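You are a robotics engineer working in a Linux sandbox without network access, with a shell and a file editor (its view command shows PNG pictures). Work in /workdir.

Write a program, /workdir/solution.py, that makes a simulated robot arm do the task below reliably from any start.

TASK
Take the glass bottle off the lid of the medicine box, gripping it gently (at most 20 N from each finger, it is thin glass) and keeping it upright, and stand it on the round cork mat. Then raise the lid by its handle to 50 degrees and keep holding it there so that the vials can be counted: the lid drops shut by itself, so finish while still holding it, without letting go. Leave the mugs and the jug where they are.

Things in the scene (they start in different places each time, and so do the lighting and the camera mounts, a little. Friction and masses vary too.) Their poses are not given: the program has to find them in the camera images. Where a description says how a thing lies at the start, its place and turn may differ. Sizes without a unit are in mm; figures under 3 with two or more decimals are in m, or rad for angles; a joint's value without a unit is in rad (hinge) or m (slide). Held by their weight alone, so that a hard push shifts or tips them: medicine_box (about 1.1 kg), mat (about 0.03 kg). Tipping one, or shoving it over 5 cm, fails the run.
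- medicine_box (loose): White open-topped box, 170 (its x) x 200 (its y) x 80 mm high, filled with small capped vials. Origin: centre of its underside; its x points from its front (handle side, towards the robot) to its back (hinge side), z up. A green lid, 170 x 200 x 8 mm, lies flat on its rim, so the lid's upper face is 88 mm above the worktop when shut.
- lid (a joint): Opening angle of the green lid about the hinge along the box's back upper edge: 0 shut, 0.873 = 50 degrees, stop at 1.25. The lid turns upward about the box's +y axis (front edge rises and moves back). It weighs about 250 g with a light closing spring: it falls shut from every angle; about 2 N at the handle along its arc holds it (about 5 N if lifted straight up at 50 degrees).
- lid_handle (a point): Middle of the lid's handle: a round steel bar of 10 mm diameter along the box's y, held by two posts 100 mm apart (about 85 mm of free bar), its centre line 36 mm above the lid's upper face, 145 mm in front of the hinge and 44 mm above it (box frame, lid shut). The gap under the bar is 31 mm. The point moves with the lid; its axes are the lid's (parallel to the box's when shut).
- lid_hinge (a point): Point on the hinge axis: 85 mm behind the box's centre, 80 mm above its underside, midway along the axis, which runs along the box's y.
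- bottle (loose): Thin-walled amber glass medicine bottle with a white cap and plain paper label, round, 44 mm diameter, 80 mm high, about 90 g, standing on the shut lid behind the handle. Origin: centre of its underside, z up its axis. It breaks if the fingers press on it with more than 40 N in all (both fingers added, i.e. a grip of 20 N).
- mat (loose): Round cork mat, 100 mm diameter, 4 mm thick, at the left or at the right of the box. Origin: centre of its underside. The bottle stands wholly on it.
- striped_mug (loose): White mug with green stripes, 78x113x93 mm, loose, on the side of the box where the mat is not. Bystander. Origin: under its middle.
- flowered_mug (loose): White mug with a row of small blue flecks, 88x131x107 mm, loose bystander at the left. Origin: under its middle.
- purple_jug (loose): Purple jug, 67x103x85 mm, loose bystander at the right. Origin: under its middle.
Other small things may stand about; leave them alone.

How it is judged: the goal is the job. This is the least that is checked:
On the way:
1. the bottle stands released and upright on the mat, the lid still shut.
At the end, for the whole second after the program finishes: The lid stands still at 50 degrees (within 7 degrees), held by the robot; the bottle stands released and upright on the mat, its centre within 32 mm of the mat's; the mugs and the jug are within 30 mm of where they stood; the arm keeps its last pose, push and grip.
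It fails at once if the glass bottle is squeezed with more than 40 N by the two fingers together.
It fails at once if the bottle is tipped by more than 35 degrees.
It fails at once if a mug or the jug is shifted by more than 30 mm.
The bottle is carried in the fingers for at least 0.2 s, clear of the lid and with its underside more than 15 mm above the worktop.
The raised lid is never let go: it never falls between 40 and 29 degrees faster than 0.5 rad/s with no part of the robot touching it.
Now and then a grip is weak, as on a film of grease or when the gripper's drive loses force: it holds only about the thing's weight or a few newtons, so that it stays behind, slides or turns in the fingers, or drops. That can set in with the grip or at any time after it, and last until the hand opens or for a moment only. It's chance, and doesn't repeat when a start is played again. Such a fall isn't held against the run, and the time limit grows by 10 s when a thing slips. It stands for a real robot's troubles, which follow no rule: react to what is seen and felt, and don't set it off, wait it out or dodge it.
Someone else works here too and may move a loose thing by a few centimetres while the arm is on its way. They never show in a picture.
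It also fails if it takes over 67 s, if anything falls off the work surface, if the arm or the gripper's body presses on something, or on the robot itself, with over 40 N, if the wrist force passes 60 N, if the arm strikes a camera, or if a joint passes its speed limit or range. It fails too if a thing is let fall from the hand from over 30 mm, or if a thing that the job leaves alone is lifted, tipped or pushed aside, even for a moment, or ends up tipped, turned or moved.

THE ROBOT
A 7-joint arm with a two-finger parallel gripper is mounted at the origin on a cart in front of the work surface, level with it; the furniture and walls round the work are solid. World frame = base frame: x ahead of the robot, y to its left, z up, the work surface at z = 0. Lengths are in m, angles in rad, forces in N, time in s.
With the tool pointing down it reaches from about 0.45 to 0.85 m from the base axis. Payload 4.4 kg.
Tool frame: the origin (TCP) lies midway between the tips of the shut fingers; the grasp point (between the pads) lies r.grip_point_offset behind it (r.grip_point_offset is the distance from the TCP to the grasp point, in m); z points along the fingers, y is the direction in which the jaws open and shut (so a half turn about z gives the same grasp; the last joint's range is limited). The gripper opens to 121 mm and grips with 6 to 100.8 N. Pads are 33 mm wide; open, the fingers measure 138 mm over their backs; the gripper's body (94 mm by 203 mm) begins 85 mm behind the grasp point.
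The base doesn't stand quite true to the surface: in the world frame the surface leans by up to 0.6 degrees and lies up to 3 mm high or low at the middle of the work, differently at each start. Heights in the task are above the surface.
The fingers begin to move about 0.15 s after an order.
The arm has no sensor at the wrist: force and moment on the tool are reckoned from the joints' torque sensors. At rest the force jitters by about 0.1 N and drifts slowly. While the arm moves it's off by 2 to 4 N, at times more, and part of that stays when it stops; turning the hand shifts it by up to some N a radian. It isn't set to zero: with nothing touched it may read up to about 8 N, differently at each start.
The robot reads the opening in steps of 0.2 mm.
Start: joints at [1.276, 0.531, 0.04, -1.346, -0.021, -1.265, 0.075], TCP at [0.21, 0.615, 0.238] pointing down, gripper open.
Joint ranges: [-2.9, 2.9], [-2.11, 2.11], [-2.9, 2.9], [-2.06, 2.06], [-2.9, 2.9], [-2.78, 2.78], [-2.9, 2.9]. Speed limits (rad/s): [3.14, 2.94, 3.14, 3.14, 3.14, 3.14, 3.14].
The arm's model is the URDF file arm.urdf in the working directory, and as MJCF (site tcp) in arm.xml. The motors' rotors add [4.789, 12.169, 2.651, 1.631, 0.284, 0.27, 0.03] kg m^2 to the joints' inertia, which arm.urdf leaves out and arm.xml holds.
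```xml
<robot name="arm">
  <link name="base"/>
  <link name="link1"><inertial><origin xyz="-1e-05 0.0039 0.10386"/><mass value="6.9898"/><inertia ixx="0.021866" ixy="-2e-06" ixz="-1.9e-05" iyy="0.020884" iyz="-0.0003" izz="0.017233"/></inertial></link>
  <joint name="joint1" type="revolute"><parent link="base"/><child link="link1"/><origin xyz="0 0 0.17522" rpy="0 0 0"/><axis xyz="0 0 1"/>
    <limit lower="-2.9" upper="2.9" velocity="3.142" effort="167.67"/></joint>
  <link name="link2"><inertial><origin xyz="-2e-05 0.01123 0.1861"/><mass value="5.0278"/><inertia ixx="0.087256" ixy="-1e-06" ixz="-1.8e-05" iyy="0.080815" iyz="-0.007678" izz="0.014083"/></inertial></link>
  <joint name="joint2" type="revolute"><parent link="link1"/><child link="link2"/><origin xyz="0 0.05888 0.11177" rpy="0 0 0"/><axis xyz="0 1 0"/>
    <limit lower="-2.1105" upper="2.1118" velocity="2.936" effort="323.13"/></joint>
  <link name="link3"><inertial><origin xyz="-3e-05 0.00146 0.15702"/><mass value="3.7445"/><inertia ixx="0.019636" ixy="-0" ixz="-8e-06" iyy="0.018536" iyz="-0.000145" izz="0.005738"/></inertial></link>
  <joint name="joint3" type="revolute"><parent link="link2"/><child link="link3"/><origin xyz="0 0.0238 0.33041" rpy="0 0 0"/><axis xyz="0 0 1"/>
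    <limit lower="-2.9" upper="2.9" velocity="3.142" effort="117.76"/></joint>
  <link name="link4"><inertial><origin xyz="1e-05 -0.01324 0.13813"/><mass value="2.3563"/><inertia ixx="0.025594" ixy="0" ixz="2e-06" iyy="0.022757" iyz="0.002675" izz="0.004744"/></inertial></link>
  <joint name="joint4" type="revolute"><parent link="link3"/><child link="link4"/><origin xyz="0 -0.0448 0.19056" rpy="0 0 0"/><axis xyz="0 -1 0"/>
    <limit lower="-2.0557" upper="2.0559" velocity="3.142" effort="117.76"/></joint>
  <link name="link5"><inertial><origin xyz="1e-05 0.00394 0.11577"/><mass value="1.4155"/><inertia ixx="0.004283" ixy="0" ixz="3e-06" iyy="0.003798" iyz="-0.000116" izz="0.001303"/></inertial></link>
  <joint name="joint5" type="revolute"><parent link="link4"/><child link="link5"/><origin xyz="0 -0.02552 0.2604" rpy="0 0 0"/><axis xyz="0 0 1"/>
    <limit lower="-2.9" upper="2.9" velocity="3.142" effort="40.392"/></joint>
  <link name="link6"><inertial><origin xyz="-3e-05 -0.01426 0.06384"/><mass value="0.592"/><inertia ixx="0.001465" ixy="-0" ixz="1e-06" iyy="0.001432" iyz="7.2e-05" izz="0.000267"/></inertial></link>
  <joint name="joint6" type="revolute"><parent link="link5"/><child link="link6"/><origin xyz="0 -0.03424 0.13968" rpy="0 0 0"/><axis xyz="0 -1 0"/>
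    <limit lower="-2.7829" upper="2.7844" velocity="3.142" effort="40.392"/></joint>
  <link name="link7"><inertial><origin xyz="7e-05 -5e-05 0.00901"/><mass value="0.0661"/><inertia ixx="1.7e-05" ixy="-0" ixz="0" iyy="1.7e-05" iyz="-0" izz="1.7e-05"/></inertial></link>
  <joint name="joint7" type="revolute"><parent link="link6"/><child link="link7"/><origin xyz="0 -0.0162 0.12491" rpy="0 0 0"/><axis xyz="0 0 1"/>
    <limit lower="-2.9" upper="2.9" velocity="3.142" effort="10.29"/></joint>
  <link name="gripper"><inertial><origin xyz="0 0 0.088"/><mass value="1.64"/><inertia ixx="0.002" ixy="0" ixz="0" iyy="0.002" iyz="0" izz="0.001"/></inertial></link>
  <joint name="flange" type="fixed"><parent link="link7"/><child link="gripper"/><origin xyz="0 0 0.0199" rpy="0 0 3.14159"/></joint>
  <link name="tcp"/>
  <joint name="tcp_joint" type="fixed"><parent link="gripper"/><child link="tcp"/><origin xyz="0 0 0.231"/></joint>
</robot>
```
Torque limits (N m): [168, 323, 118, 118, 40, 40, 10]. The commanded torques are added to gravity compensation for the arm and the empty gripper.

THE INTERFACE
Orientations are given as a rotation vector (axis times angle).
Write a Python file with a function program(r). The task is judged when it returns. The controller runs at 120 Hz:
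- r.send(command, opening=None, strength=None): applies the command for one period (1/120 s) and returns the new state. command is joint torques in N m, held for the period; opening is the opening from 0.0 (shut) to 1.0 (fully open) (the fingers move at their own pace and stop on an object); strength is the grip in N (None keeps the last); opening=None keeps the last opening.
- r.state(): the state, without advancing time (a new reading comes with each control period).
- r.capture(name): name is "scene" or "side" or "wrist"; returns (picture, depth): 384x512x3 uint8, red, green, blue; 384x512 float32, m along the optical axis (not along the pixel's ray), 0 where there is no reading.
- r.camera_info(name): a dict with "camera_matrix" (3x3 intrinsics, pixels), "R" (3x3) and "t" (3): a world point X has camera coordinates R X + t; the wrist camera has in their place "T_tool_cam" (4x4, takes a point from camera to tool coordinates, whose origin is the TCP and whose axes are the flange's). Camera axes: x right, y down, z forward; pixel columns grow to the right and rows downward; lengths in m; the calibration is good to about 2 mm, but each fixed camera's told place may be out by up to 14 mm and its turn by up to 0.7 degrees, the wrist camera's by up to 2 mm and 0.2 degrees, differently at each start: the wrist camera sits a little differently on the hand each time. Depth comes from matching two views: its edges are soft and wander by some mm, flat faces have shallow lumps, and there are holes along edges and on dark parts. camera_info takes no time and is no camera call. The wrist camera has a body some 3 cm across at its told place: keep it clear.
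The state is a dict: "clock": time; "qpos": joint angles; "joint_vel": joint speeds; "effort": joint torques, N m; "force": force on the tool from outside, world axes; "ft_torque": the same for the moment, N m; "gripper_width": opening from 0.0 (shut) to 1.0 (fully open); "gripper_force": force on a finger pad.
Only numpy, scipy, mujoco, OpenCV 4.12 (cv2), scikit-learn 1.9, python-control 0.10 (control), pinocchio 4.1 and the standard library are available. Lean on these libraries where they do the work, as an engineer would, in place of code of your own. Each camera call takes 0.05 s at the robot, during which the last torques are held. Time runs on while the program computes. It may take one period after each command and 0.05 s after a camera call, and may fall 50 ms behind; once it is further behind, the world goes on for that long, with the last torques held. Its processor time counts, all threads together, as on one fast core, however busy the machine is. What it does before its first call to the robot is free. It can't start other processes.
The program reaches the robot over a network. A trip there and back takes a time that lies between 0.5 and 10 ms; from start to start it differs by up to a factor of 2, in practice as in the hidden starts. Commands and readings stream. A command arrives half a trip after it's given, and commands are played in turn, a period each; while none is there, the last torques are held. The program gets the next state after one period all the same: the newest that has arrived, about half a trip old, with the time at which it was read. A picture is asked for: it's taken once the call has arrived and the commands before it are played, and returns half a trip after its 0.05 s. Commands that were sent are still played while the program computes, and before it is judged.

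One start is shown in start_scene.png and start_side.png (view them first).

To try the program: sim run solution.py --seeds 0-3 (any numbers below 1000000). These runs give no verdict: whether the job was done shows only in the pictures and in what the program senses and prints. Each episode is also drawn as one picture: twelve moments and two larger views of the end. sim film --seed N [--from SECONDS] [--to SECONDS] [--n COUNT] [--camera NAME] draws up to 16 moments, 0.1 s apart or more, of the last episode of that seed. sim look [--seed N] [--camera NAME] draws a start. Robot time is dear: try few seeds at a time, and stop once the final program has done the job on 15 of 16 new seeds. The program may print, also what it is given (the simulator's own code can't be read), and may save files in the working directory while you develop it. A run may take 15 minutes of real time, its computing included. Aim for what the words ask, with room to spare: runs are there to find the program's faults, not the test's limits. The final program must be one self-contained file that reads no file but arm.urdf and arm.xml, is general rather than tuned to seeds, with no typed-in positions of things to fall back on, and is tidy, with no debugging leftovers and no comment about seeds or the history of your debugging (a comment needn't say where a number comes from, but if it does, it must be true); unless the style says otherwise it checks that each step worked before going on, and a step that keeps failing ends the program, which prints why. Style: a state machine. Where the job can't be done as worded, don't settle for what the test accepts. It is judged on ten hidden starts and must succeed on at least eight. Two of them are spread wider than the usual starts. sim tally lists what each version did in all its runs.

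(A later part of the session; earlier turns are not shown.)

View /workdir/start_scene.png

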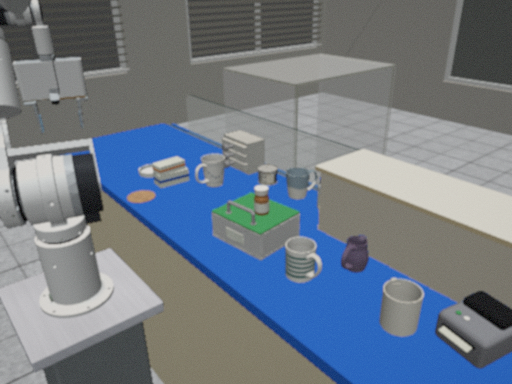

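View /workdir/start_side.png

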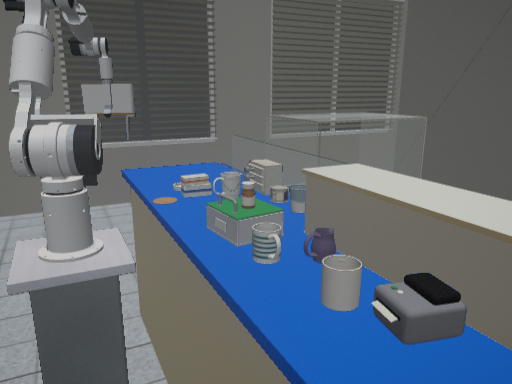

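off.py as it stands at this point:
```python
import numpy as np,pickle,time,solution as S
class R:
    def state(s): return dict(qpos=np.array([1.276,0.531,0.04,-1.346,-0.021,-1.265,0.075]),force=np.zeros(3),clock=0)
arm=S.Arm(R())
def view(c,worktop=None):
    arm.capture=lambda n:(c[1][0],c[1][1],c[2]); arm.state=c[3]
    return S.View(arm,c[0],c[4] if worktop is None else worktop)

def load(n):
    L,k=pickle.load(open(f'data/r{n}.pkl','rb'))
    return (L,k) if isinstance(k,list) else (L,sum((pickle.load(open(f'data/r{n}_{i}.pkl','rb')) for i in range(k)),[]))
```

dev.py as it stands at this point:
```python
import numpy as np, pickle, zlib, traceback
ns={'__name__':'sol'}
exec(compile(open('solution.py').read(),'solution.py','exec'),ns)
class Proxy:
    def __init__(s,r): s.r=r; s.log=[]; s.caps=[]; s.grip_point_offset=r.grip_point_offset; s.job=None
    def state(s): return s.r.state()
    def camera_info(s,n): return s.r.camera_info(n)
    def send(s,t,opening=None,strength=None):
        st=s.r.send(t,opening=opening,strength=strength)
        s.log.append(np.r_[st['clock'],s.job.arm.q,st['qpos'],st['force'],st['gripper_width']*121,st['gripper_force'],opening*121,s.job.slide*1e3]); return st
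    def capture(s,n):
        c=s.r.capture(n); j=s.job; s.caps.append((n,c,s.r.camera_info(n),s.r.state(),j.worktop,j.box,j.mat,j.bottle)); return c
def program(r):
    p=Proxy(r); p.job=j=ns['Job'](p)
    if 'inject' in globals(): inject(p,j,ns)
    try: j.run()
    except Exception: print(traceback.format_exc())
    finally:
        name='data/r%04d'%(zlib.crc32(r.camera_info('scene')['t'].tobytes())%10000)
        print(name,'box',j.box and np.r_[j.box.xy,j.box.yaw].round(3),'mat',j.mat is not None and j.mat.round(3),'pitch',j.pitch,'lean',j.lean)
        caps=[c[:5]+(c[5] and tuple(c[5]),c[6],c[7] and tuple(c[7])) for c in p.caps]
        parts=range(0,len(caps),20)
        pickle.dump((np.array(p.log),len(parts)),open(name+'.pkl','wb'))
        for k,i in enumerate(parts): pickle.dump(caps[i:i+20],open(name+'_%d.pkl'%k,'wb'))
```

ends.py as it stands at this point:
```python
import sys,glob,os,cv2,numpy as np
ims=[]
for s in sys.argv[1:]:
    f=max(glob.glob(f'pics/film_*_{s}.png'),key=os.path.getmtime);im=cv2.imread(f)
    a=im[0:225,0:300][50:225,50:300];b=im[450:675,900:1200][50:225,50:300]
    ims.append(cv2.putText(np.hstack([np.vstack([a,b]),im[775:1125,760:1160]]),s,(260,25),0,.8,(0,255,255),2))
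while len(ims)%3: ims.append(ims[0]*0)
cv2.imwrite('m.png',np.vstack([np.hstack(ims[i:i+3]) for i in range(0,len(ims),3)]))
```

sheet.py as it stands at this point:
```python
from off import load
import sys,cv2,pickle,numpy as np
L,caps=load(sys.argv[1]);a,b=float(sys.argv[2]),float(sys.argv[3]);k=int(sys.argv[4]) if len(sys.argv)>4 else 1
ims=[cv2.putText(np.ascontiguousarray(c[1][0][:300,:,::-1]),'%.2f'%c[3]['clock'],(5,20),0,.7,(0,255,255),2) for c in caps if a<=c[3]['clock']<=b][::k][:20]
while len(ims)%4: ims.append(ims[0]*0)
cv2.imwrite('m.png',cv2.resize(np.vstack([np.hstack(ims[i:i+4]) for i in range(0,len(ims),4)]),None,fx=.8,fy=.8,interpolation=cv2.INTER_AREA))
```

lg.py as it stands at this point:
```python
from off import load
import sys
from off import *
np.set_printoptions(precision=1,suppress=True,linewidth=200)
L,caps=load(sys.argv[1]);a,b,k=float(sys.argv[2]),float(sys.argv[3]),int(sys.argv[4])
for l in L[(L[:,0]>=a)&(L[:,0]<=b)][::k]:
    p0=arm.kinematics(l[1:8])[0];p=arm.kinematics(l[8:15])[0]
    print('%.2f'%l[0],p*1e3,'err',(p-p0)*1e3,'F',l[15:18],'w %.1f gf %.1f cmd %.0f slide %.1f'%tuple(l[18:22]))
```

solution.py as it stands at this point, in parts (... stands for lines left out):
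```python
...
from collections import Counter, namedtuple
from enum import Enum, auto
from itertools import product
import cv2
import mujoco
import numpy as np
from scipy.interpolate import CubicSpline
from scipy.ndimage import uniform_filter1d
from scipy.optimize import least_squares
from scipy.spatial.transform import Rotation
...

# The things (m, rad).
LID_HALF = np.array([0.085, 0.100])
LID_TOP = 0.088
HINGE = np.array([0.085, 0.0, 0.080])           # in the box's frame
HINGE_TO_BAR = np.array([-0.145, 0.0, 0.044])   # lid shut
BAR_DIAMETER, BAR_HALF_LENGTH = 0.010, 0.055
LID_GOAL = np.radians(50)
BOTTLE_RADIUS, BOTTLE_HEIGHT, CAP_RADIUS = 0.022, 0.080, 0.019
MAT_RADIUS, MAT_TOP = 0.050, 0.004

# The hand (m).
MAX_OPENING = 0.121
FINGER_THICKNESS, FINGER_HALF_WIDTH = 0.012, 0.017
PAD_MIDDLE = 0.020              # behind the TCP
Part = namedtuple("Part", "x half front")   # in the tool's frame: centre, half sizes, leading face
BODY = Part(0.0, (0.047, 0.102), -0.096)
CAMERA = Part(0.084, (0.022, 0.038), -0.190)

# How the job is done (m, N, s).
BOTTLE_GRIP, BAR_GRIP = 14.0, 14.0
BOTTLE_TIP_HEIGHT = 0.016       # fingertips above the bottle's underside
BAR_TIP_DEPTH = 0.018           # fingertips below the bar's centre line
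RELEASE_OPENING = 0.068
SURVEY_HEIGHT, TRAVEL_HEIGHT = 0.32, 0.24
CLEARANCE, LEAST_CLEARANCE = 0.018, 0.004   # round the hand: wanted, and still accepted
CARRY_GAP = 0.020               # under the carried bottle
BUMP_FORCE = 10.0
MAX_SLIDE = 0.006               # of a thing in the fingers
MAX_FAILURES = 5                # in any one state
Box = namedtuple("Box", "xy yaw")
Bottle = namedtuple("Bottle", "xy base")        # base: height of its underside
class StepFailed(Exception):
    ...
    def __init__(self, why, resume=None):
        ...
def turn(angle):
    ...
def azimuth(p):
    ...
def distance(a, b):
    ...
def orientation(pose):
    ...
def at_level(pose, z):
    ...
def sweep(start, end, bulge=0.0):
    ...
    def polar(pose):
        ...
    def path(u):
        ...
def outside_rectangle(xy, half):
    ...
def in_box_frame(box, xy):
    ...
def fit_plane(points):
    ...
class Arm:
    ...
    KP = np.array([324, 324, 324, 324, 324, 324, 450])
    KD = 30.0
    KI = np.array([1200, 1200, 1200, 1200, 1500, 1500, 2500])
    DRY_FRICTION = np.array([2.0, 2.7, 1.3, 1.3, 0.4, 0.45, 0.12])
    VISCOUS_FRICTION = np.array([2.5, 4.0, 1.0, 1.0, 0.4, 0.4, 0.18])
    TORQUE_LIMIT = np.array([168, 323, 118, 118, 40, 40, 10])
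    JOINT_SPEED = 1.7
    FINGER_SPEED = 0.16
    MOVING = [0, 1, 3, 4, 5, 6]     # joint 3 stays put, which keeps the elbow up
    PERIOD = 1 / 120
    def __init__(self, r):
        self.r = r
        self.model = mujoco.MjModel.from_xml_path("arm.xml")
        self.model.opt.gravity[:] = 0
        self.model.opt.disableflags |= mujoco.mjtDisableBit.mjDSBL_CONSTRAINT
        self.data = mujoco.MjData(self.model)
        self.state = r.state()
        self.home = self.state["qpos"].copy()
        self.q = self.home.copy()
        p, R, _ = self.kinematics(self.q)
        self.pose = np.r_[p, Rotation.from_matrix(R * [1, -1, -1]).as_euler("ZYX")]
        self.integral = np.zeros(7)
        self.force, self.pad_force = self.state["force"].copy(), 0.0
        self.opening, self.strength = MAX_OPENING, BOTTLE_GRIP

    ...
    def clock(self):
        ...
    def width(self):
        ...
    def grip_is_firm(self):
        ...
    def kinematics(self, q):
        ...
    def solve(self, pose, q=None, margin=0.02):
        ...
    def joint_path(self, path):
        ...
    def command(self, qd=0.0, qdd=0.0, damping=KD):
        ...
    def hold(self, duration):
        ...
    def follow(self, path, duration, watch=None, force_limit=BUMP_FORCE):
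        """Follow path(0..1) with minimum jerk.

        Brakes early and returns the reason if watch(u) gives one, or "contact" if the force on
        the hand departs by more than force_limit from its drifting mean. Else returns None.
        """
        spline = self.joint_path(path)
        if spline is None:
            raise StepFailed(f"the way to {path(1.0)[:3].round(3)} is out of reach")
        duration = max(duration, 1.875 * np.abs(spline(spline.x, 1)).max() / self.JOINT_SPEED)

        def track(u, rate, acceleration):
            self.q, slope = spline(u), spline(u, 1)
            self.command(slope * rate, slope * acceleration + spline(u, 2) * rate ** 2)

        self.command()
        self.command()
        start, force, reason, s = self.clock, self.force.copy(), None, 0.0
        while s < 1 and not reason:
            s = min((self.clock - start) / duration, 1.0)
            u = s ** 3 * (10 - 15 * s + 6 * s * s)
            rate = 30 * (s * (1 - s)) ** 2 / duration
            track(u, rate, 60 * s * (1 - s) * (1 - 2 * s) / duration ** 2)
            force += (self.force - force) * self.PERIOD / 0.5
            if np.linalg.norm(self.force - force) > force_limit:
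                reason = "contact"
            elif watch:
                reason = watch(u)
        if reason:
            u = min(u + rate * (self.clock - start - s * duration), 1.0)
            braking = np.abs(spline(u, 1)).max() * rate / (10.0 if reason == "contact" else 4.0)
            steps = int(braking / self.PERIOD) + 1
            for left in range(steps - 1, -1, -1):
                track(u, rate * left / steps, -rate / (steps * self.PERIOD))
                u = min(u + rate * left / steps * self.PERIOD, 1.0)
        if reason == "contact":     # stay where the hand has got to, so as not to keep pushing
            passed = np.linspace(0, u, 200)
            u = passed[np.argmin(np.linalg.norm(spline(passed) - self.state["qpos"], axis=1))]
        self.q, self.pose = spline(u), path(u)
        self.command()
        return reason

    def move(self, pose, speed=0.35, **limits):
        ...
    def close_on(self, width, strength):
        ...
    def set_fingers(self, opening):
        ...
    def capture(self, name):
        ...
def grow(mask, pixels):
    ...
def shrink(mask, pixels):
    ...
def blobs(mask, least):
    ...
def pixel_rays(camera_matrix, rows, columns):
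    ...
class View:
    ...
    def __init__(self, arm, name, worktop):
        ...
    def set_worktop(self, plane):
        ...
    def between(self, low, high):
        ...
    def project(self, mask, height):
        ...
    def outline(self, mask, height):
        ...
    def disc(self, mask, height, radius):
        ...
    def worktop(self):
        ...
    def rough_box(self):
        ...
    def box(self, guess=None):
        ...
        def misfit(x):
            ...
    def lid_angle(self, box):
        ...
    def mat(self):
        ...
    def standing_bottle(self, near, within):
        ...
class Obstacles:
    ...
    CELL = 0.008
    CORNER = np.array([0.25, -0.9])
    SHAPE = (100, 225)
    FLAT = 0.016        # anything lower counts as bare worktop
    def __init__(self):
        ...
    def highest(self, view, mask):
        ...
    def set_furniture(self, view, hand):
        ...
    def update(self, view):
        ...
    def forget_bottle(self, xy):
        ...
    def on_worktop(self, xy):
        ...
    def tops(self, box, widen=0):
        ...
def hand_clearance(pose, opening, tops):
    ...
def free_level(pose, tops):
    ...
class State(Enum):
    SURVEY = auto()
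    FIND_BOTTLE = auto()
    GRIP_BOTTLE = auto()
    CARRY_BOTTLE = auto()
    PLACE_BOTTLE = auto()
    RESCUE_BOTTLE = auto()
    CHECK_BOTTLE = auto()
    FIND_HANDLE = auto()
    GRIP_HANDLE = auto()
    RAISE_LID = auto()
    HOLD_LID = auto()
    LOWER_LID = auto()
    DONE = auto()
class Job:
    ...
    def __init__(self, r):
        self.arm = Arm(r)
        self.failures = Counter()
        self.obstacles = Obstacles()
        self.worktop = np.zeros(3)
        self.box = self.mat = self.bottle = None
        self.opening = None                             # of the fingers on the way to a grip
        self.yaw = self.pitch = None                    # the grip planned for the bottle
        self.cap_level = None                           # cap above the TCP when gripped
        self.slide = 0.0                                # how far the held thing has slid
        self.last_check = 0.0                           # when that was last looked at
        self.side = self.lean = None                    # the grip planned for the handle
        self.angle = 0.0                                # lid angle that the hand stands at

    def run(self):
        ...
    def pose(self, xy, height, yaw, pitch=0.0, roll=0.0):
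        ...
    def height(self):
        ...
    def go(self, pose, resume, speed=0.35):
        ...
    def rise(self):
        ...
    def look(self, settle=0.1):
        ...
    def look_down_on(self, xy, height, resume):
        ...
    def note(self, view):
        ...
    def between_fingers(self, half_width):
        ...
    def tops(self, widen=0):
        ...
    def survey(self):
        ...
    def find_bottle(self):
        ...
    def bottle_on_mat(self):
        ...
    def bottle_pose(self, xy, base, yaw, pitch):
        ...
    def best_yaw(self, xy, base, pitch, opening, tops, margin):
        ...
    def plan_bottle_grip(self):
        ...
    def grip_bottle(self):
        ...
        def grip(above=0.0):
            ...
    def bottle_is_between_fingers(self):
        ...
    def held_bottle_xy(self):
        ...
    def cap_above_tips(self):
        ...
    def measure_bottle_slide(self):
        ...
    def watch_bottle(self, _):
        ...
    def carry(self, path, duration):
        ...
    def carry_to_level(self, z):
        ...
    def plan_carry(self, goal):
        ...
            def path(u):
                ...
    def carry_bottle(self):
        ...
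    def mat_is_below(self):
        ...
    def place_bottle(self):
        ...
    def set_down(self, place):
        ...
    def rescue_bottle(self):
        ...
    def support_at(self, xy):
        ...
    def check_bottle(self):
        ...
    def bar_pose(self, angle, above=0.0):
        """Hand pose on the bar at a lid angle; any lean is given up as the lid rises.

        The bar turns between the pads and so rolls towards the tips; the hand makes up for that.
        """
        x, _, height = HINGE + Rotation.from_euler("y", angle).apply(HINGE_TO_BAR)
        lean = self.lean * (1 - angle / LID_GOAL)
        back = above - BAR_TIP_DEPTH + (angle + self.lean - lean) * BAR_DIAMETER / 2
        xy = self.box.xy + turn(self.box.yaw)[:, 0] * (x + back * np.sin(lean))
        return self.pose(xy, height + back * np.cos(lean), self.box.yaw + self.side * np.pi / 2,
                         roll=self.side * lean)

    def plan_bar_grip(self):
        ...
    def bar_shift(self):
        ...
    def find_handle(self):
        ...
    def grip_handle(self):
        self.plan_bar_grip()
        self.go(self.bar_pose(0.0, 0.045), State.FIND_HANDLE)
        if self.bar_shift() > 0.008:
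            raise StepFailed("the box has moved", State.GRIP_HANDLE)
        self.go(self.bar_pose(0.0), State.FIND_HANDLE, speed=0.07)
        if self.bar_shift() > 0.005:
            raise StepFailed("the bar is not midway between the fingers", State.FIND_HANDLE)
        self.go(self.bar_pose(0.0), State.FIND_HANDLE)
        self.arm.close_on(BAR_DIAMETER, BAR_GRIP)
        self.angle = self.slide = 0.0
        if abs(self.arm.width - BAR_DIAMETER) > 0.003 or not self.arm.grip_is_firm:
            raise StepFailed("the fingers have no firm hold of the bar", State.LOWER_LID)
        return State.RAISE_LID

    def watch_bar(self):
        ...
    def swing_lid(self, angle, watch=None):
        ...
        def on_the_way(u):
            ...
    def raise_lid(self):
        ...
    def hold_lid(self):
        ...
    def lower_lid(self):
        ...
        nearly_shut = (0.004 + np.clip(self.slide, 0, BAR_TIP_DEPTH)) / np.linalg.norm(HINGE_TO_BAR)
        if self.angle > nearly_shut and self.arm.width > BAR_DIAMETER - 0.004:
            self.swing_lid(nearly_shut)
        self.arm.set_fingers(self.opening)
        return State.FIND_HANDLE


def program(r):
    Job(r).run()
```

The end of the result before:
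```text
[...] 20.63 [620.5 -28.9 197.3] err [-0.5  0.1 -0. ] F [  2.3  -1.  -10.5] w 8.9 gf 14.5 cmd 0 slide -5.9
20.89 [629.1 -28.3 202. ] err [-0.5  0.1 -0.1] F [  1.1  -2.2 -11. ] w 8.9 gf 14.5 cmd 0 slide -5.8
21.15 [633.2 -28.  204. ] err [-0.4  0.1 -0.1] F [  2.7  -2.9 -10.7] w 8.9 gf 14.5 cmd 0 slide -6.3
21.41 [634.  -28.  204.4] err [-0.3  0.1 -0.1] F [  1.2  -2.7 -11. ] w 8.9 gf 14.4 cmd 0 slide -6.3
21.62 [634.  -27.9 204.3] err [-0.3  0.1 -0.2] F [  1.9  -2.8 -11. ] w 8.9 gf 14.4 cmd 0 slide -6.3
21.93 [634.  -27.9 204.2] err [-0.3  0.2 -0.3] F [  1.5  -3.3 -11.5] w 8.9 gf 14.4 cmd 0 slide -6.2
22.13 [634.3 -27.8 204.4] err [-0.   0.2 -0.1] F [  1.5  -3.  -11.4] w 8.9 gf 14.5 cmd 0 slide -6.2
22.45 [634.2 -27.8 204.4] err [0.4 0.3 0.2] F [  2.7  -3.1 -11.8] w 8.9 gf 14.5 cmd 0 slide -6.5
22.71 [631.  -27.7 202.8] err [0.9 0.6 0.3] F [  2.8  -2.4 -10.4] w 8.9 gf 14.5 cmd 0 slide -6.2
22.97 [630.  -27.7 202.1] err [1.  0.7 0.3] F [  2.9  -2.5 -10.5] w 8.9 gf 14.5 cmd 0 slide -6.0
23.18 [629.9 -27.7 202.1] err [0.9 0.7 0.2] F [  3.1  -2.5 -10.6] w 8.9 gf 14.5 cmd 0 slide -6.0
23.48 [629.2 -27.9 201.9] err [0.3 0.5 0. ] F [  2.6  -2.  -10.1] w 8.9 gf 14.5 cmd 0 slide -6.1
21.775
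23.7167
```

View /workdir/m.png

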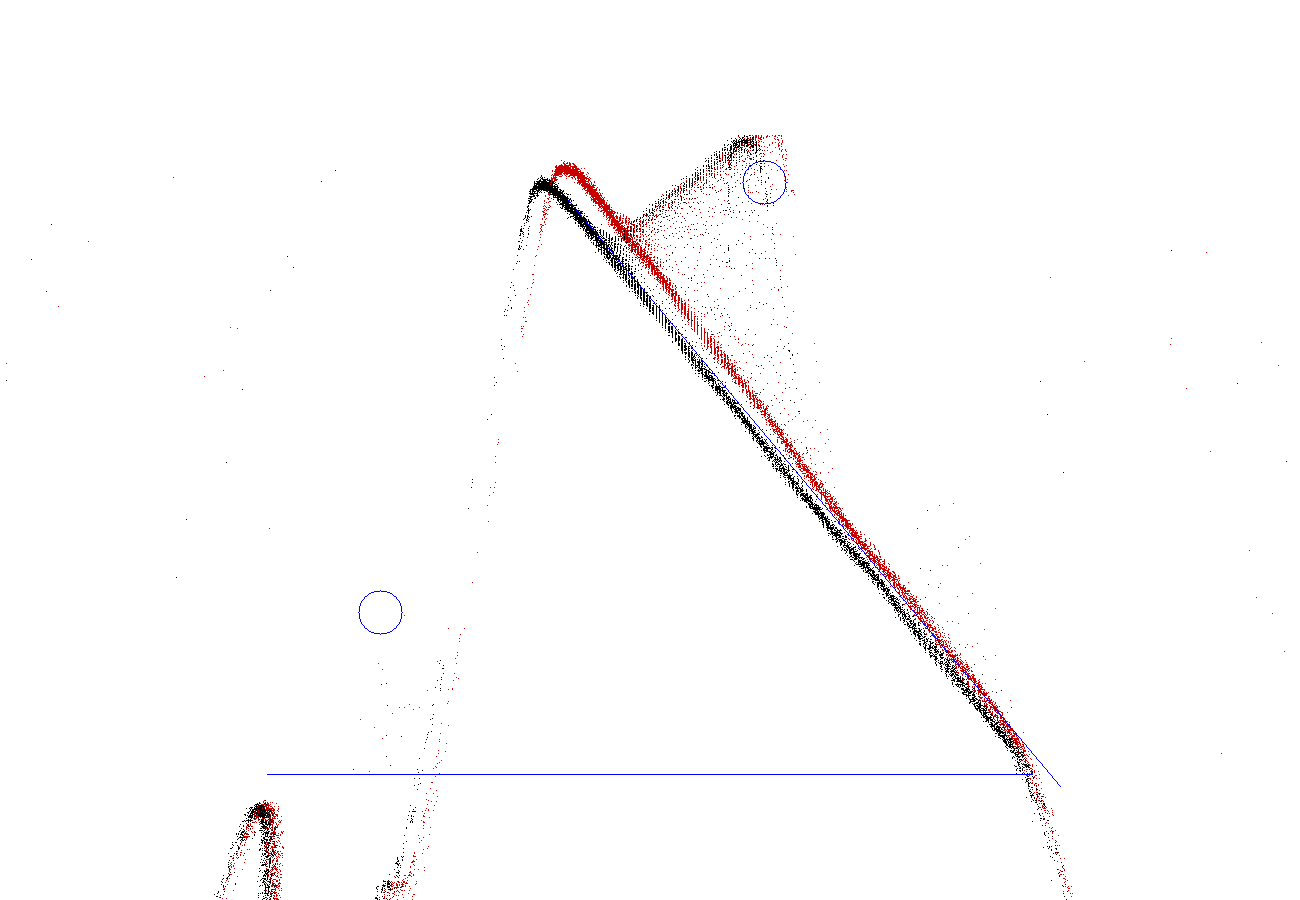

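```bash
cd /workdir; python3 - <<'E'
s=open('solution.py').read()
def rep(a,b,n=1):
    global s
    assert s.count(a)==n,(s.count(a),a)
    s=s.replace(a,b)
def span(a,b,new):
    global s
    i=s.index(a); j=s.index(b,i); s=s[:i]+new+s[j:]
rep('''        """Hand pose on the bar at a lid angle; any lean is given up as the lid rises.

        The bar turns between the pads and so rolls towards the tips; the hand makes up for that.
        """
''','''        """Hand pose on the bar at a lid angle; any lean is given up as the lid rises."""
''')
rep("back = above - BAR_TIP_DEPTH + (angle + self.lean - lean) * BAR_DIAMETER / 2","back = above - BAR_TIP_DEPTH")
rep("        self.q, self.pose = spline(u), path(u)\n","        self.q, self.pose, self.progress = spline(u), path(u), u\n")
rep("        self.integral = np.zeros(7)\n","        self.progress = 0.0         # how far along its last path the hand got\n        self.integral = np.zeros(7)\n")
rep('''        self.angle = 0.0                                # lid angle that the hand stands at
''','''        self.bar_depth = None                           # bar behind the TCP when gripped
        self.angle = self.above = 0.0                   # the bar_pose that the hand stands at
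''')
rep("LID_GOAL = np.radians(50)\n","")
rep("BOTTLE_GRIP, BAR_GRIP =","LID_GOAL = np.radians(50)\nLID_STAGES = np.array([0.3, 0.7, 1.0]) * LID_GOAL\nBOTTLE_GRIP, BAR_GRIP =")
rep("# How the job is done (m, N, s).","# How the job is done (m, rad, N).")
span("        self.angle = self.slide = 0.0\n","def program",'''        self.angle = self.above = self.slide = 0.0
        self.bar_depth = self.bar_behind_tips()
        if (abs(self.arm.width - BAR_DIAMETER) > 0.003 or not self.arm.grip_is_firm
                or abs(self.bar_depth - BAR_TIP_DEPTH) > 0.006):
            raise StepFailed("the fingers have no firm hold of the bar", State.LOWER_LID)
        return State.RAISE_LID

    def bar_behind_tips(self):
        """How deep the bar lies in the fingers, as seen just beside them; 0 if it is not there."""
        points = self.between_fingers(0.003)
        points = points[points[:, 0] > FINGER_HALF_WIDTH + 0.004]
        return -np.median(points[:, 2]) - BAR_DIAMETER / 2 if len(points) > 10 else 0.0

    def watch_bar(self, _=None):
        """Reason to stop if the bar is gone, or has slid farther than rolling explains."""
        if abs(self.arm.width - BAR_DIAMETER) > 0.004 or not self.arm.grip_is_firm:
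            return "the grip on the bar has given way"
        if self.arm.clock - self.last_check > 0.2:
            self.slide = self.bar_depth - self.bar_behind_tips()
            if self.slide > MAX_SLIDE + self.angle * BAR_DIAMETER / 2:
                return f"the bar slid {1000 * self.slide:.0f} mm in the fingers"
        return None

    def swing_lid(self, angle, watch=None):
        """Move the hand along the bar's arc; returns the reason if it had to stop.

        The bar turns between the pads and may roll towards the tips. The hand makes up for what
        has been seen of that, and for as much again per radian, so that the box stays in place.
        """
        rolling = self.slide / self.angle if self.angle > 0.1 else BAR_DIAMETER / 4
        to_come = np.clip(rolling, 0, BAR_DIAMETER / 2) * max(angle - self.angle, 0)
        start = np.array([self.angle, self.above])
        change = np.array([angle, min(self.slide, BAR_TIP_DEPTH / 2) + to_come]) - start
        reason = self.arm.follow(lambda u: self.bar_pose(*(start + u * change)),
                                 max(0.6, 2.8 * np.sqrt(abs(change[0]))), watch)
        self.angle, self.above = start + self.arm.progress * change
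        return reason

    def raise_lid(self):
        for angle in LID_STAGES:
            reason = self.swing_lid(angle, self.watch_bar)
            if reason:
                raise StepFailed(reason, State.LOWER_LID)
        return State.HOLD_LID

    def hold_lid(self):
        """See that the lid stands still at the goal, and that the bar stays in the fingers."""
        seen = []
        for _ in range(2):
            seen.append(self.look(0.3).lid_angle(self.box))
            reason = self.watch_bar()
            if reason or seen[-1] is None:
                raise StepFailed(reason or "the lid is not in sight", State.LOWER_LID)
        error = seen[1] - LID_GOAL
        print(f"         lid at {np.degrees(seen[1]):.1f} degrees")
        if abs(error) > np.radians(12) or abs(seen[1] - seen[0]) > np.radians(1):
            raise StepFailed("the lid does not stay with the hand", State.LOWER_LID)
        if abs(error) > np.radians(2) or self.above - self.slide > 0.0015:
            reason = self.swing_lid(self.angle - error, self.watch_bar)
            if reason:
                raise StepFailed(reason, State.LOWER_LID)
            raise StepFailed("the hold needed trimming", State.HOLD_LID)
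        return State.DONE

    def lower_lid(self):
        """Take a badly held lid back down before letting go; if it has fallen, just open."""
        nearly_shut = np.radians(1.5)
        lag = max(self.slide - self.above, 0) / np.linalg.norm(HINGE_TO_BAR)
        if self.angle - lag > nearly_shut and self.arm.width > BAR_DIAMETER - 0.004:
            self.swing_lid(nearly_shut)
        self.arm.set_fingers(self.opening)
        return State.FIND_HANDLE


''')
open('solution.py','w').write(s)
E
awk 'length>100' solution.py
cat > an5.py <<'E'
from off import *
import sys
for n in sys.argv[1:]:
    L,caps=load(n);c=caps[-2];v=view(c);box=S.Box(*c[5]);a=v.lid_angle(box)
    P=v.points[S.shrink(v.greenness>.1,4)&v.valid];P=P[S.outside_rectangle(S.in_box_frame(box,P[:,:2]),S.LID_HALF)<.02]
    l=np.c_[S.in_box_frame(box,P[:,:2])[:,0]-.085,P@v.normal-v.offset-.08]
    k=np.nonzero((L[:,20]>0))[0][-1]
    print(n,'angle %.1f'%np.degrees(a),'lid face from nominal hinge (8 nominal) %.1f'%(1e3*np.median(l@[np.sin(a),np.cos(a)])),'dF',(L[-10:,15:18].mean(0)-L[k-10:k,15:18].mean(0)).round(1),'slide %.1f'%L[-1,21])
E
sim run dev.py --seeds 108,29 | grep -v -E 'drawn|printed| s  (SURVEY|GRIP|CARRY|PLACE|CHECK|FIND_H)'; python3 an5.py 5481 4552
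```

```text
seed 108: ran (25.18 s)
  peaks (forces smoothed over 0.04 s; joint_speed as a share of its limit): {'wrist_N': 9.3, 'joint_speed': 0.52}; upsets: ['mat was moved 27 mm at 8.7 s']
             the mat has moved
             bottle 1 mm from the mat's centre
     18.4 s  RAISE_LID
     23.0 s  HOLD_LID
             lid at 49.0 degrees
     23.9 s  DONE
    data/r5481 box [ 0.609 -0.03   0.068] mat [0.403 0.247] pitch 0.06981317007977318 lean 0.0
seed 29: ran (25.18 s)
  peaks (forces smoothed over 0.04 s; joint_speed as a share of its limit): {'wrist_N': 9.38, 'joint_speed': 0.51}
             bottle 0 mm from the mat's centre
     18.4 s  RAISE_LID
     23.0 s  HOLD_LID
             lid at 49.1 degrees
     23.9 s  DONE
    data/r4552 box [ 0.483 -0.054 -0.369] mat [ 0.446 -0.378] pitch 0.0 lean 0.17453292519943295
2 run
5481 angle 49.0 lid face from nominal hinge (8 nominal) 11.8 dF [-2.2 -1.7 -5.5] slide -0.8
4552 angle 49.1 lid face from nominal hinge (8 nominal) 9.4 dF [-2.6  0.4 -2.2] slide 5.2
```

```bash
cd /workdir; (cat dev.py inj.txt; echo "BOTTLE=lambda j:False; BAR=lambda j:j.bar_depth is not None; BAR_GAP=1.5; SHIFT=None"; cat <<'E'
_inj=inject
def inject(p,j,ns):
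    _inj(p,j,ns); send=p.send; st={'weak':0,'mat':0}
    def wrapped(t,opening=None,strength=None):
        if st['weak']==0 and j.angle>.8: st['weak']=1; print('   INJECT low pad force')
        if st['weak']==1 and opening>0: st['weak']=2
        s=dict(send(t,opening=opening,strength=6 if st['weak']==1 else strength)); return s
    p.send=wrapped; f=j.carry_bottle
    def g():
        if not st['mat']: st['mat']=1; j.mat=j.mat*(1+0.045/np.hypot(*j.mat)); print('   INJECT mat belief')
        return f()
    j.carry_bottle=g
E
) > inj_d.py; sim run inj_d.py --seeds 30
```

```text
seed 30: ran (46.46 s, 0.05 s of it while the program computed)
  peaks (forces smoothed over 0.04 s; joint_speed as a share of its limit): {'wrist_N': 6.71, 'joint_speed': 0.5}
  printed:
      0.0 s  SURVEY
      5.0 s  GRIP_BOTTLE
      8.5 s  CARRY_BOTTLE
       INJECT mat belief
     11.0 s  PLACE_BOTTLE
             the mat has moved
     12.0 s  CARRY_BOTTLE
     13.6 s  PLACE_BOTTLE
     14.7 s  CHECK_BOTTLE
             bottle 1 mm from the mat's centre
     16.0 s  FIND_HANDLE
     18.0 s  GRIP_HANDLE
     20.9 s  RAISE_LID
       INJECT bar 20.88
             the bar slid 6 mm in the fingers
     21.4 s  LOWER_LID
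     22.3 s  FIND_HANDLE
     23.6 s  GRIP_HANDLE
     26.8 s  RAISE_LID
     31.5 s  HOLD_LID
       INJECT low pad force
             the grip on the bar has given way
     31.8 s  LOWER_LID
     35.3 s  FIND_HANDLE
     36.7 s  GRIP_HANDLE
     39.6 s  RAISE_LID
     44.3 s  HOLD_LID
             lid at 49.2 degrees
     45.1 s  DONE
    data/r8060 box [ 0.496 -0.053 -0.276] mat [ 0.442 -0.278] pitch 0.0 lean 0.17453292519943295
seed 30 drawn, picture: /workdir/pics/film_37_30.png
1 run
```

```bash
cd /workdir; md5sum solution.py; sim run solution.py --seeds 200-207 | grep -v -E 'drawn|printed| s  (SURVEY|GRIP|CARRY|PLACE|CHECK|FIND_H|RAISE|HOLD)'; python3 ends.py 200 201 202 203 204 205 206 207
```

View /workdir/m.png

```text
55618b5c30efa1ed7200cb33b3c4db23  solution.py
seed 200: ran (23.64 s)
  peaks (forces smoothed over 0.04 s; joint_speed as a share of its limit): {'wrist_N': 6.61, 'joint_speed': 0.54}
             bottle 2 mm from the mat's centre
             lid at 48.6 degrees
     22.3 s  DONE
seed 201: ran (25.31 s)
  peaks (forces smoothed over 0.04 s; joint_speed as a share of its limit): {'wrist_N': 3.72, 'joint_speed': 0.5}
             bottle 1 mm from the mat's centre
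             lid at 48.8 degrees
     24.0 s  DONE
seed 202: ran (26.31 s)
  peaks (forces smoothed over 0.04 s; joint_speed as a share of its limit): {'wrist_N': 7.04, 'joint_speed': 0.44}
             bottle 2 mm from the mat's centre
             lid at 49.3 degrees
     25.0 s  DONE
seed 203: ran (24.52 s)
  peaks (forces smoothed over 0.04 s; joint_speed as a share of its limit): {'wrist_N': 9.66, 'joint_speed': 0.47}; upsets: ['mat was moved 23 mm at 8.8 s']
             the mat has moved
             bottle 1 mm from the mat's centre
             lid at 48.9 degrees
     23.2 s  DONE
seed 204: ran (26.95 s)
  peaks (forces smoothed over 0.04 s; joint_speed as a share of its limit): {'wrist_N': 7.21, 'joint_speed': 0.54}
             bottle 1 mm from the mat's centre
             lid at 48.7 degrees
     25.6 s  DONE
seed 205: ran (26.36 s)
  peaks (forces smoothed over 0.04 s; joint_speed as a share of its limit): {'wrist_N': 9.46, 'joint_speed': 0.5}; upsets: ['mat was moved 21 mm at 9.7 s']
             the mat has moved
             bottle 2 mm from the mat's centre
             lid at 48.5 degrees
     25.1 s  DONE
seed 206: ran (26.37 s)
  peaks (forces smoothed over 0.04 s; joint_speed as a share of its limit): {'wrist_N': 9.23, 'joint_speed': 0.51}; upsets: ['mat was moved 22 mm at 9.7 s']
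             the mat has moved
             bottle 1 mm from the mat's centre
             lid at 49.2 degrees
     25.1 s  DONE
seed 207: ran (24.97 s)
  peaks (forces smoothed over 0.04 s; joint_speed as a share of its limit): {'wrist_N': 6.11, 'joint_speed': 0.48}; upsets: ['mat was moved 16 mm at 8.1 s']
             the mat has moved
             bottle 2 mm from the mat's centre
             lid at 49.9 degrees
     23.7 s  DONE
8 run
```

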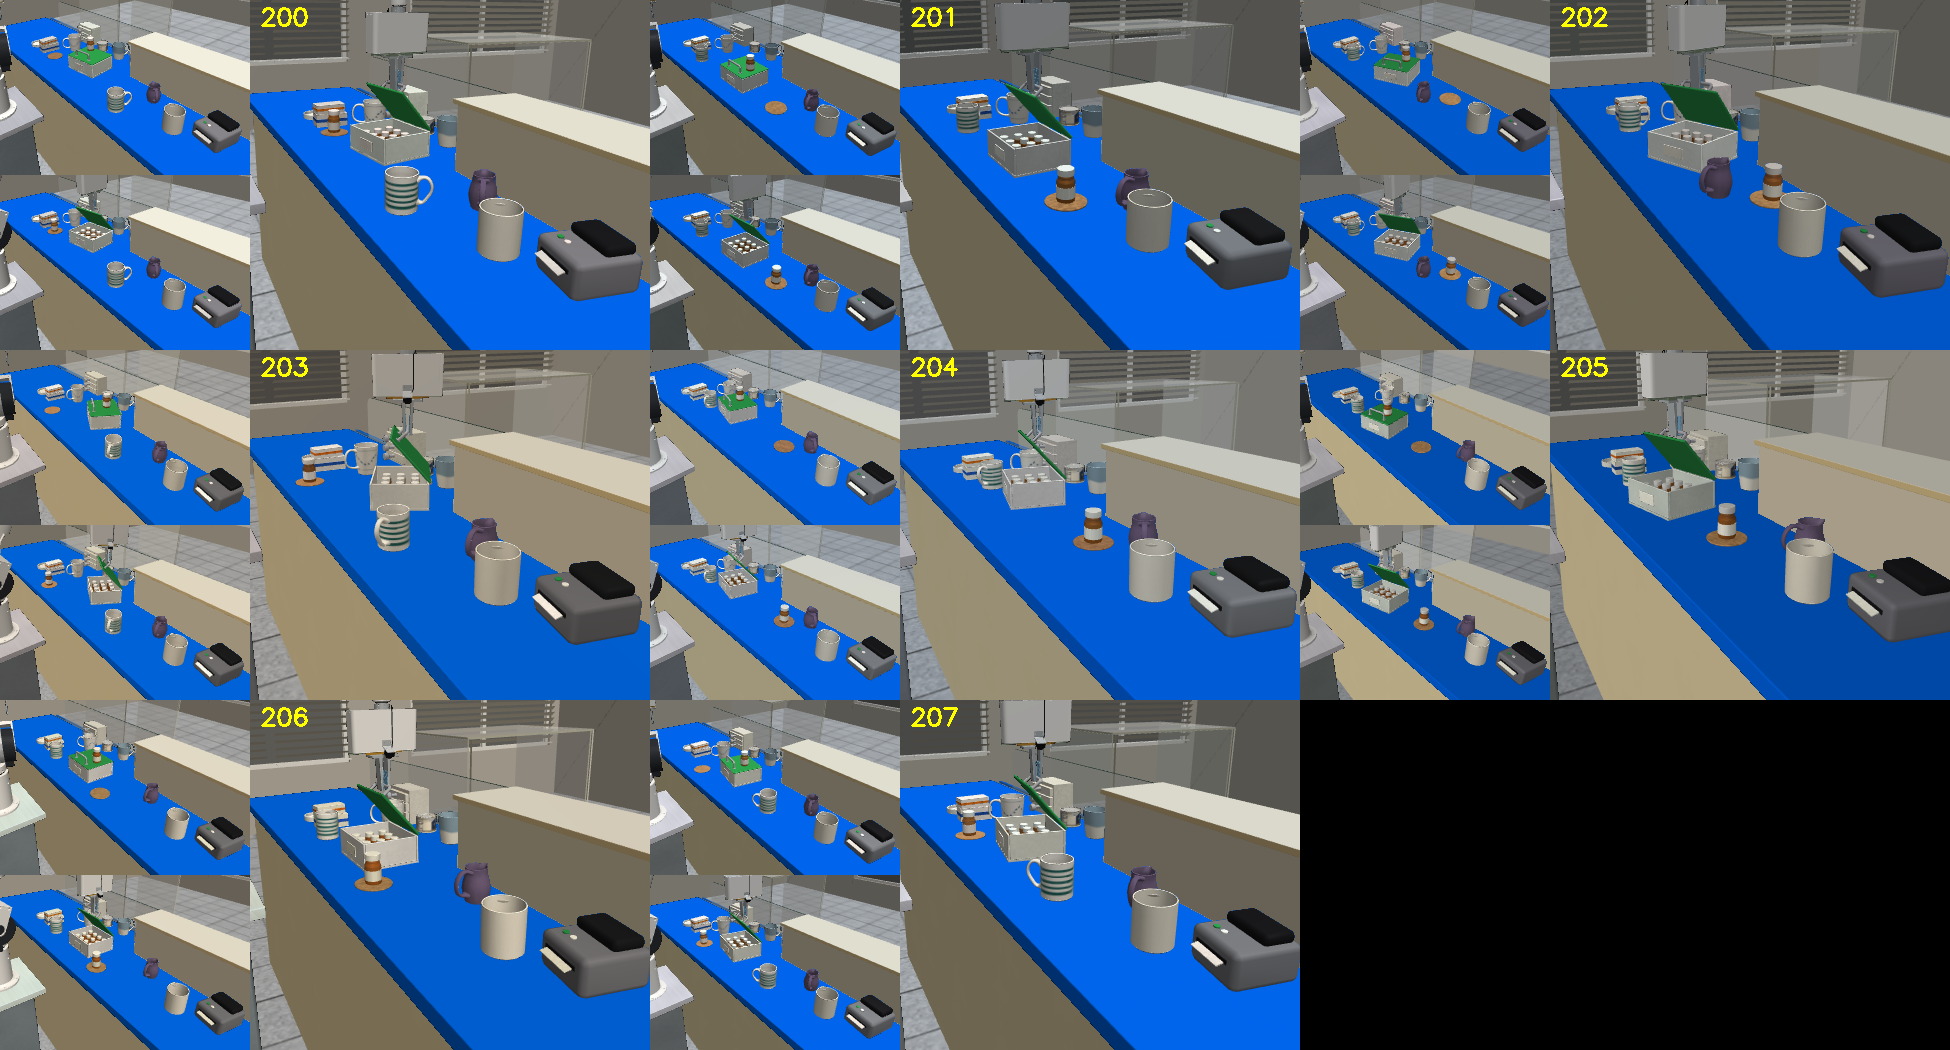

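```bash
cd /workdir; sim run solution.py --seeds 208-215 | grep -v -E 'drawn|printed| s  (SURVEY|GRIP|CARRY|PLACE|CHECK|FIND_H|RAISE|HOLD)'; python3 ends.py 208 209 210 211 212 213 214 215
```

View /workdir/m.png

```text
seed 208: ran (24.03 s, 0.05 s of it while the program computed)
  peaks (forces smoothed over 0.04 s; joint_speed as a share of its limit): {'wrist_N': 9.83, 'joint_speed': 0.54}
             bottle 1 mm from the mat's centre
             lid at 49.6 degrees
     22.7 s  DONE
seed 209: ran (25.45 s)
  peaks (forces smoothed over 0.04 s; joint_speed as a share of its limit): {'wrist_N': 10.85, 'joint_speed': 0.52}
             bottle 2 mm from the mat's centre
             lid at 49.8 degrees
     24.1 s  DONE
seed 210: ran (25.42 s, 0.05 s of it while the program computed)
  peaks (forces smoothed over 0.04 s; joint_speed as a share of its limit): {'wrist_N': 5.6, 'joint_speed': 0.49}; upsets: ['mat was moved 23 mm at 8.8 s']
             the mat has moved
             bottle 1 mm from the mat's centre
             lid at 49.5 degrees
     24.1 s  DONE
seed 211: ran (7.37 s)
  peaks (forces smoothed over 0.04 s; joint_speed as a share of its limit): {'wrist_N': 2.0, 'joint_speed': 0.28}
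             the box or the mat was not found
             the box or the mat was not found
             the box or the mat was not found
             the box or the mat was not found
    GAVE UP in SURVEY: the box or the mat was not found
seed 212: ran (26.2 s)
  peaks (forces smoothed over 0.04 s; joint_speed as a share of its limit): {'wrist_N': 7.75, 'joint_speed': 0.54}
             bottle 1 mm from the mat's centre
             lid at 48.5 degrees
     24.9 s  DONE
seed 213: ran (23.56 s)
  peaks (forces smoothed over 0.04 s; joint_speed as a share of its limit): {'wrist_N': 10.61, 'joint_speed': 0.29}
             bottle 2 mm from the mat's centre
             lid at 49.0 degrees
     22.3 s  DONE
seed 214: ran (23.18 s)
  peaks (forces smoothed over 0.04 s; joint_speed as a share of its limit): {'wrist_N': 9.87, 'joint_speed': 0.5}; upsets: ['mat was moved 24 mm at 5.2 s']
             the mat has moved
             bottle 0 mm from the mat's centre
             lid at 48.7 degrees
     21.9 s  DONE
seed 215: ran (26.62 s)
  peaks (forces smoothed over 0.04 s; joint_speed as a share of its limit): {'wrist_N': 9.55, 'joint_speed': 0.5}; upsets: ['mat was moved 25 mm at 10.7 s']
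             the mat has moved
             bottle 1 mm from the mat's centre
             lid at 49.1 degrees
     25.3 s  DONE
8 run
```

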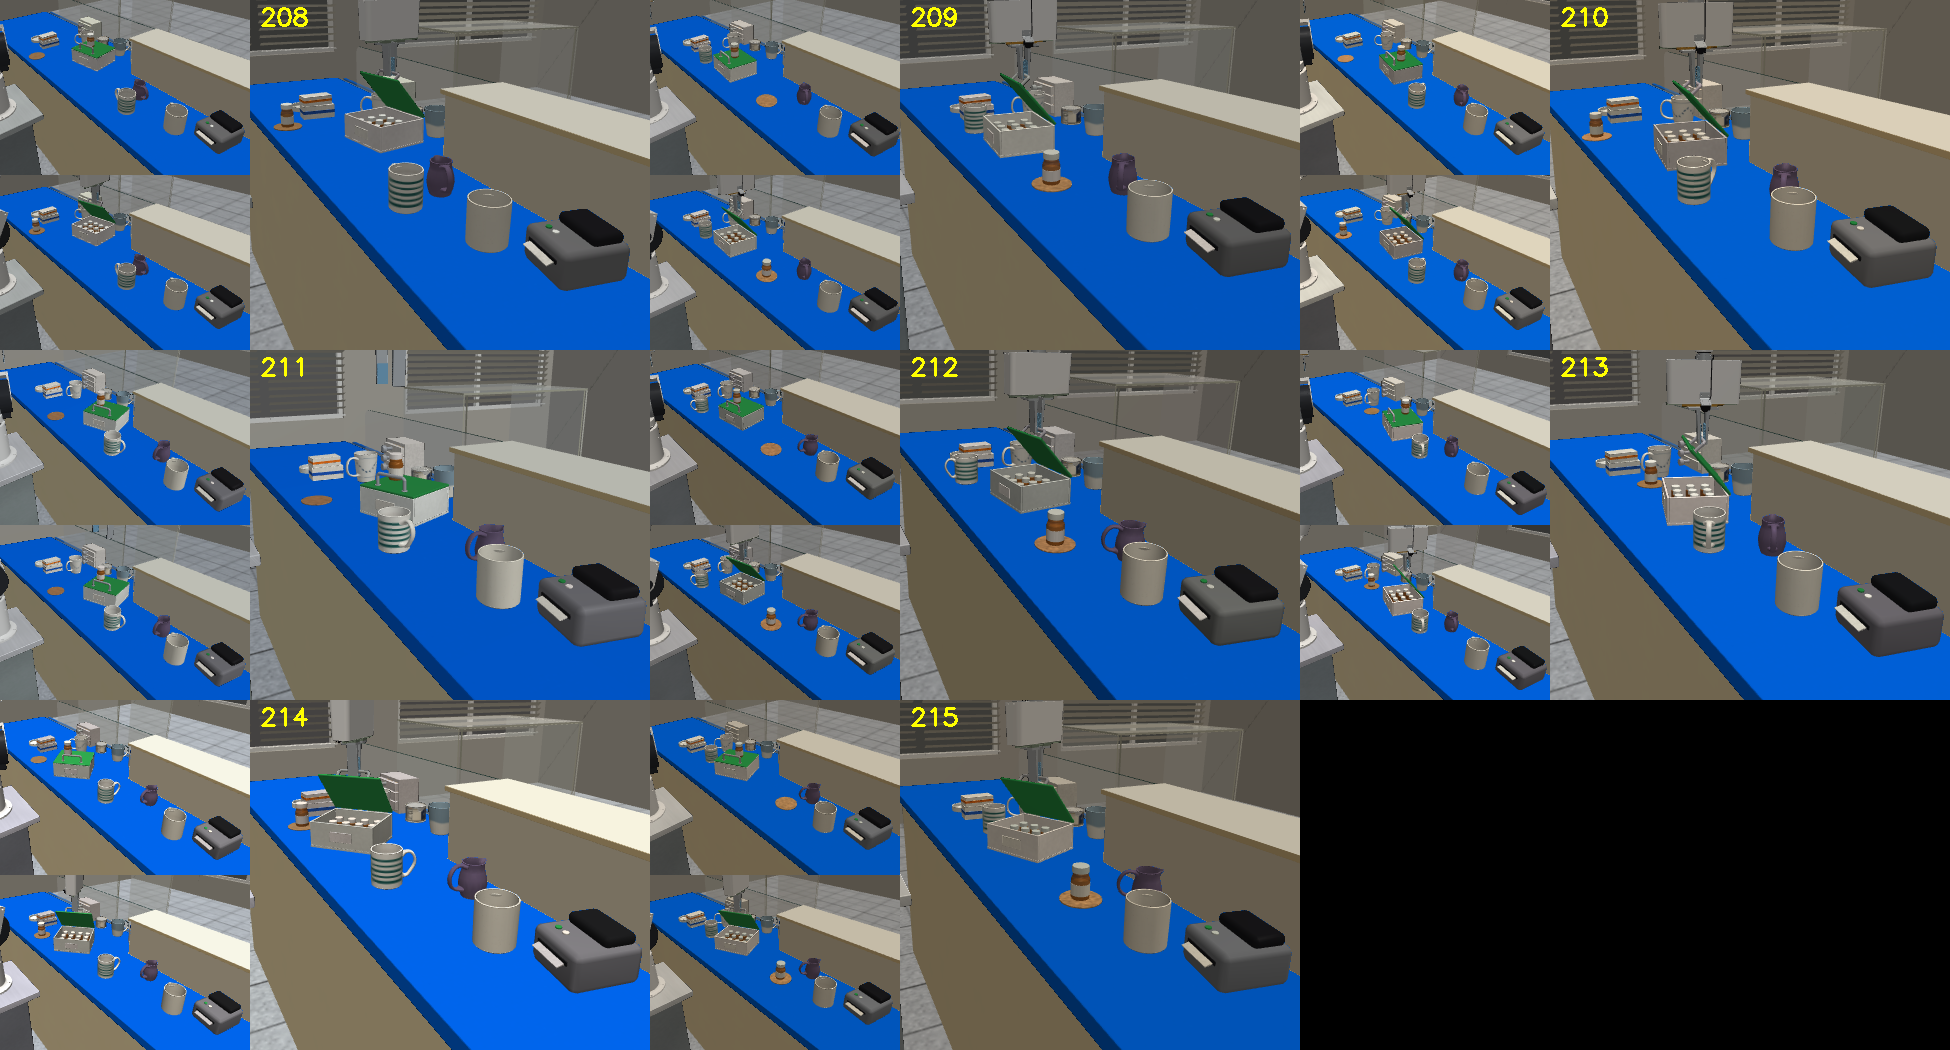

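```bash
cd /workdir; sim run dev.py --seeds 211 | tee o.txt | tail -5; n=$(grep -o 'data/r[0-9]*' o.txt | cut -c7-); echo $n; python3 sheet.py $n 0 9
```

View /workdir/m.png

```text
      5.2 s  SURVEY
    GAVE UP in SURVEY: the box or the mat was not found
    data/r4424 box None mat [0.397 0.188] pitch None lean None
seed 211 drawn, picture: /workdir/pics/film_54_211.png
1 run
4424
```

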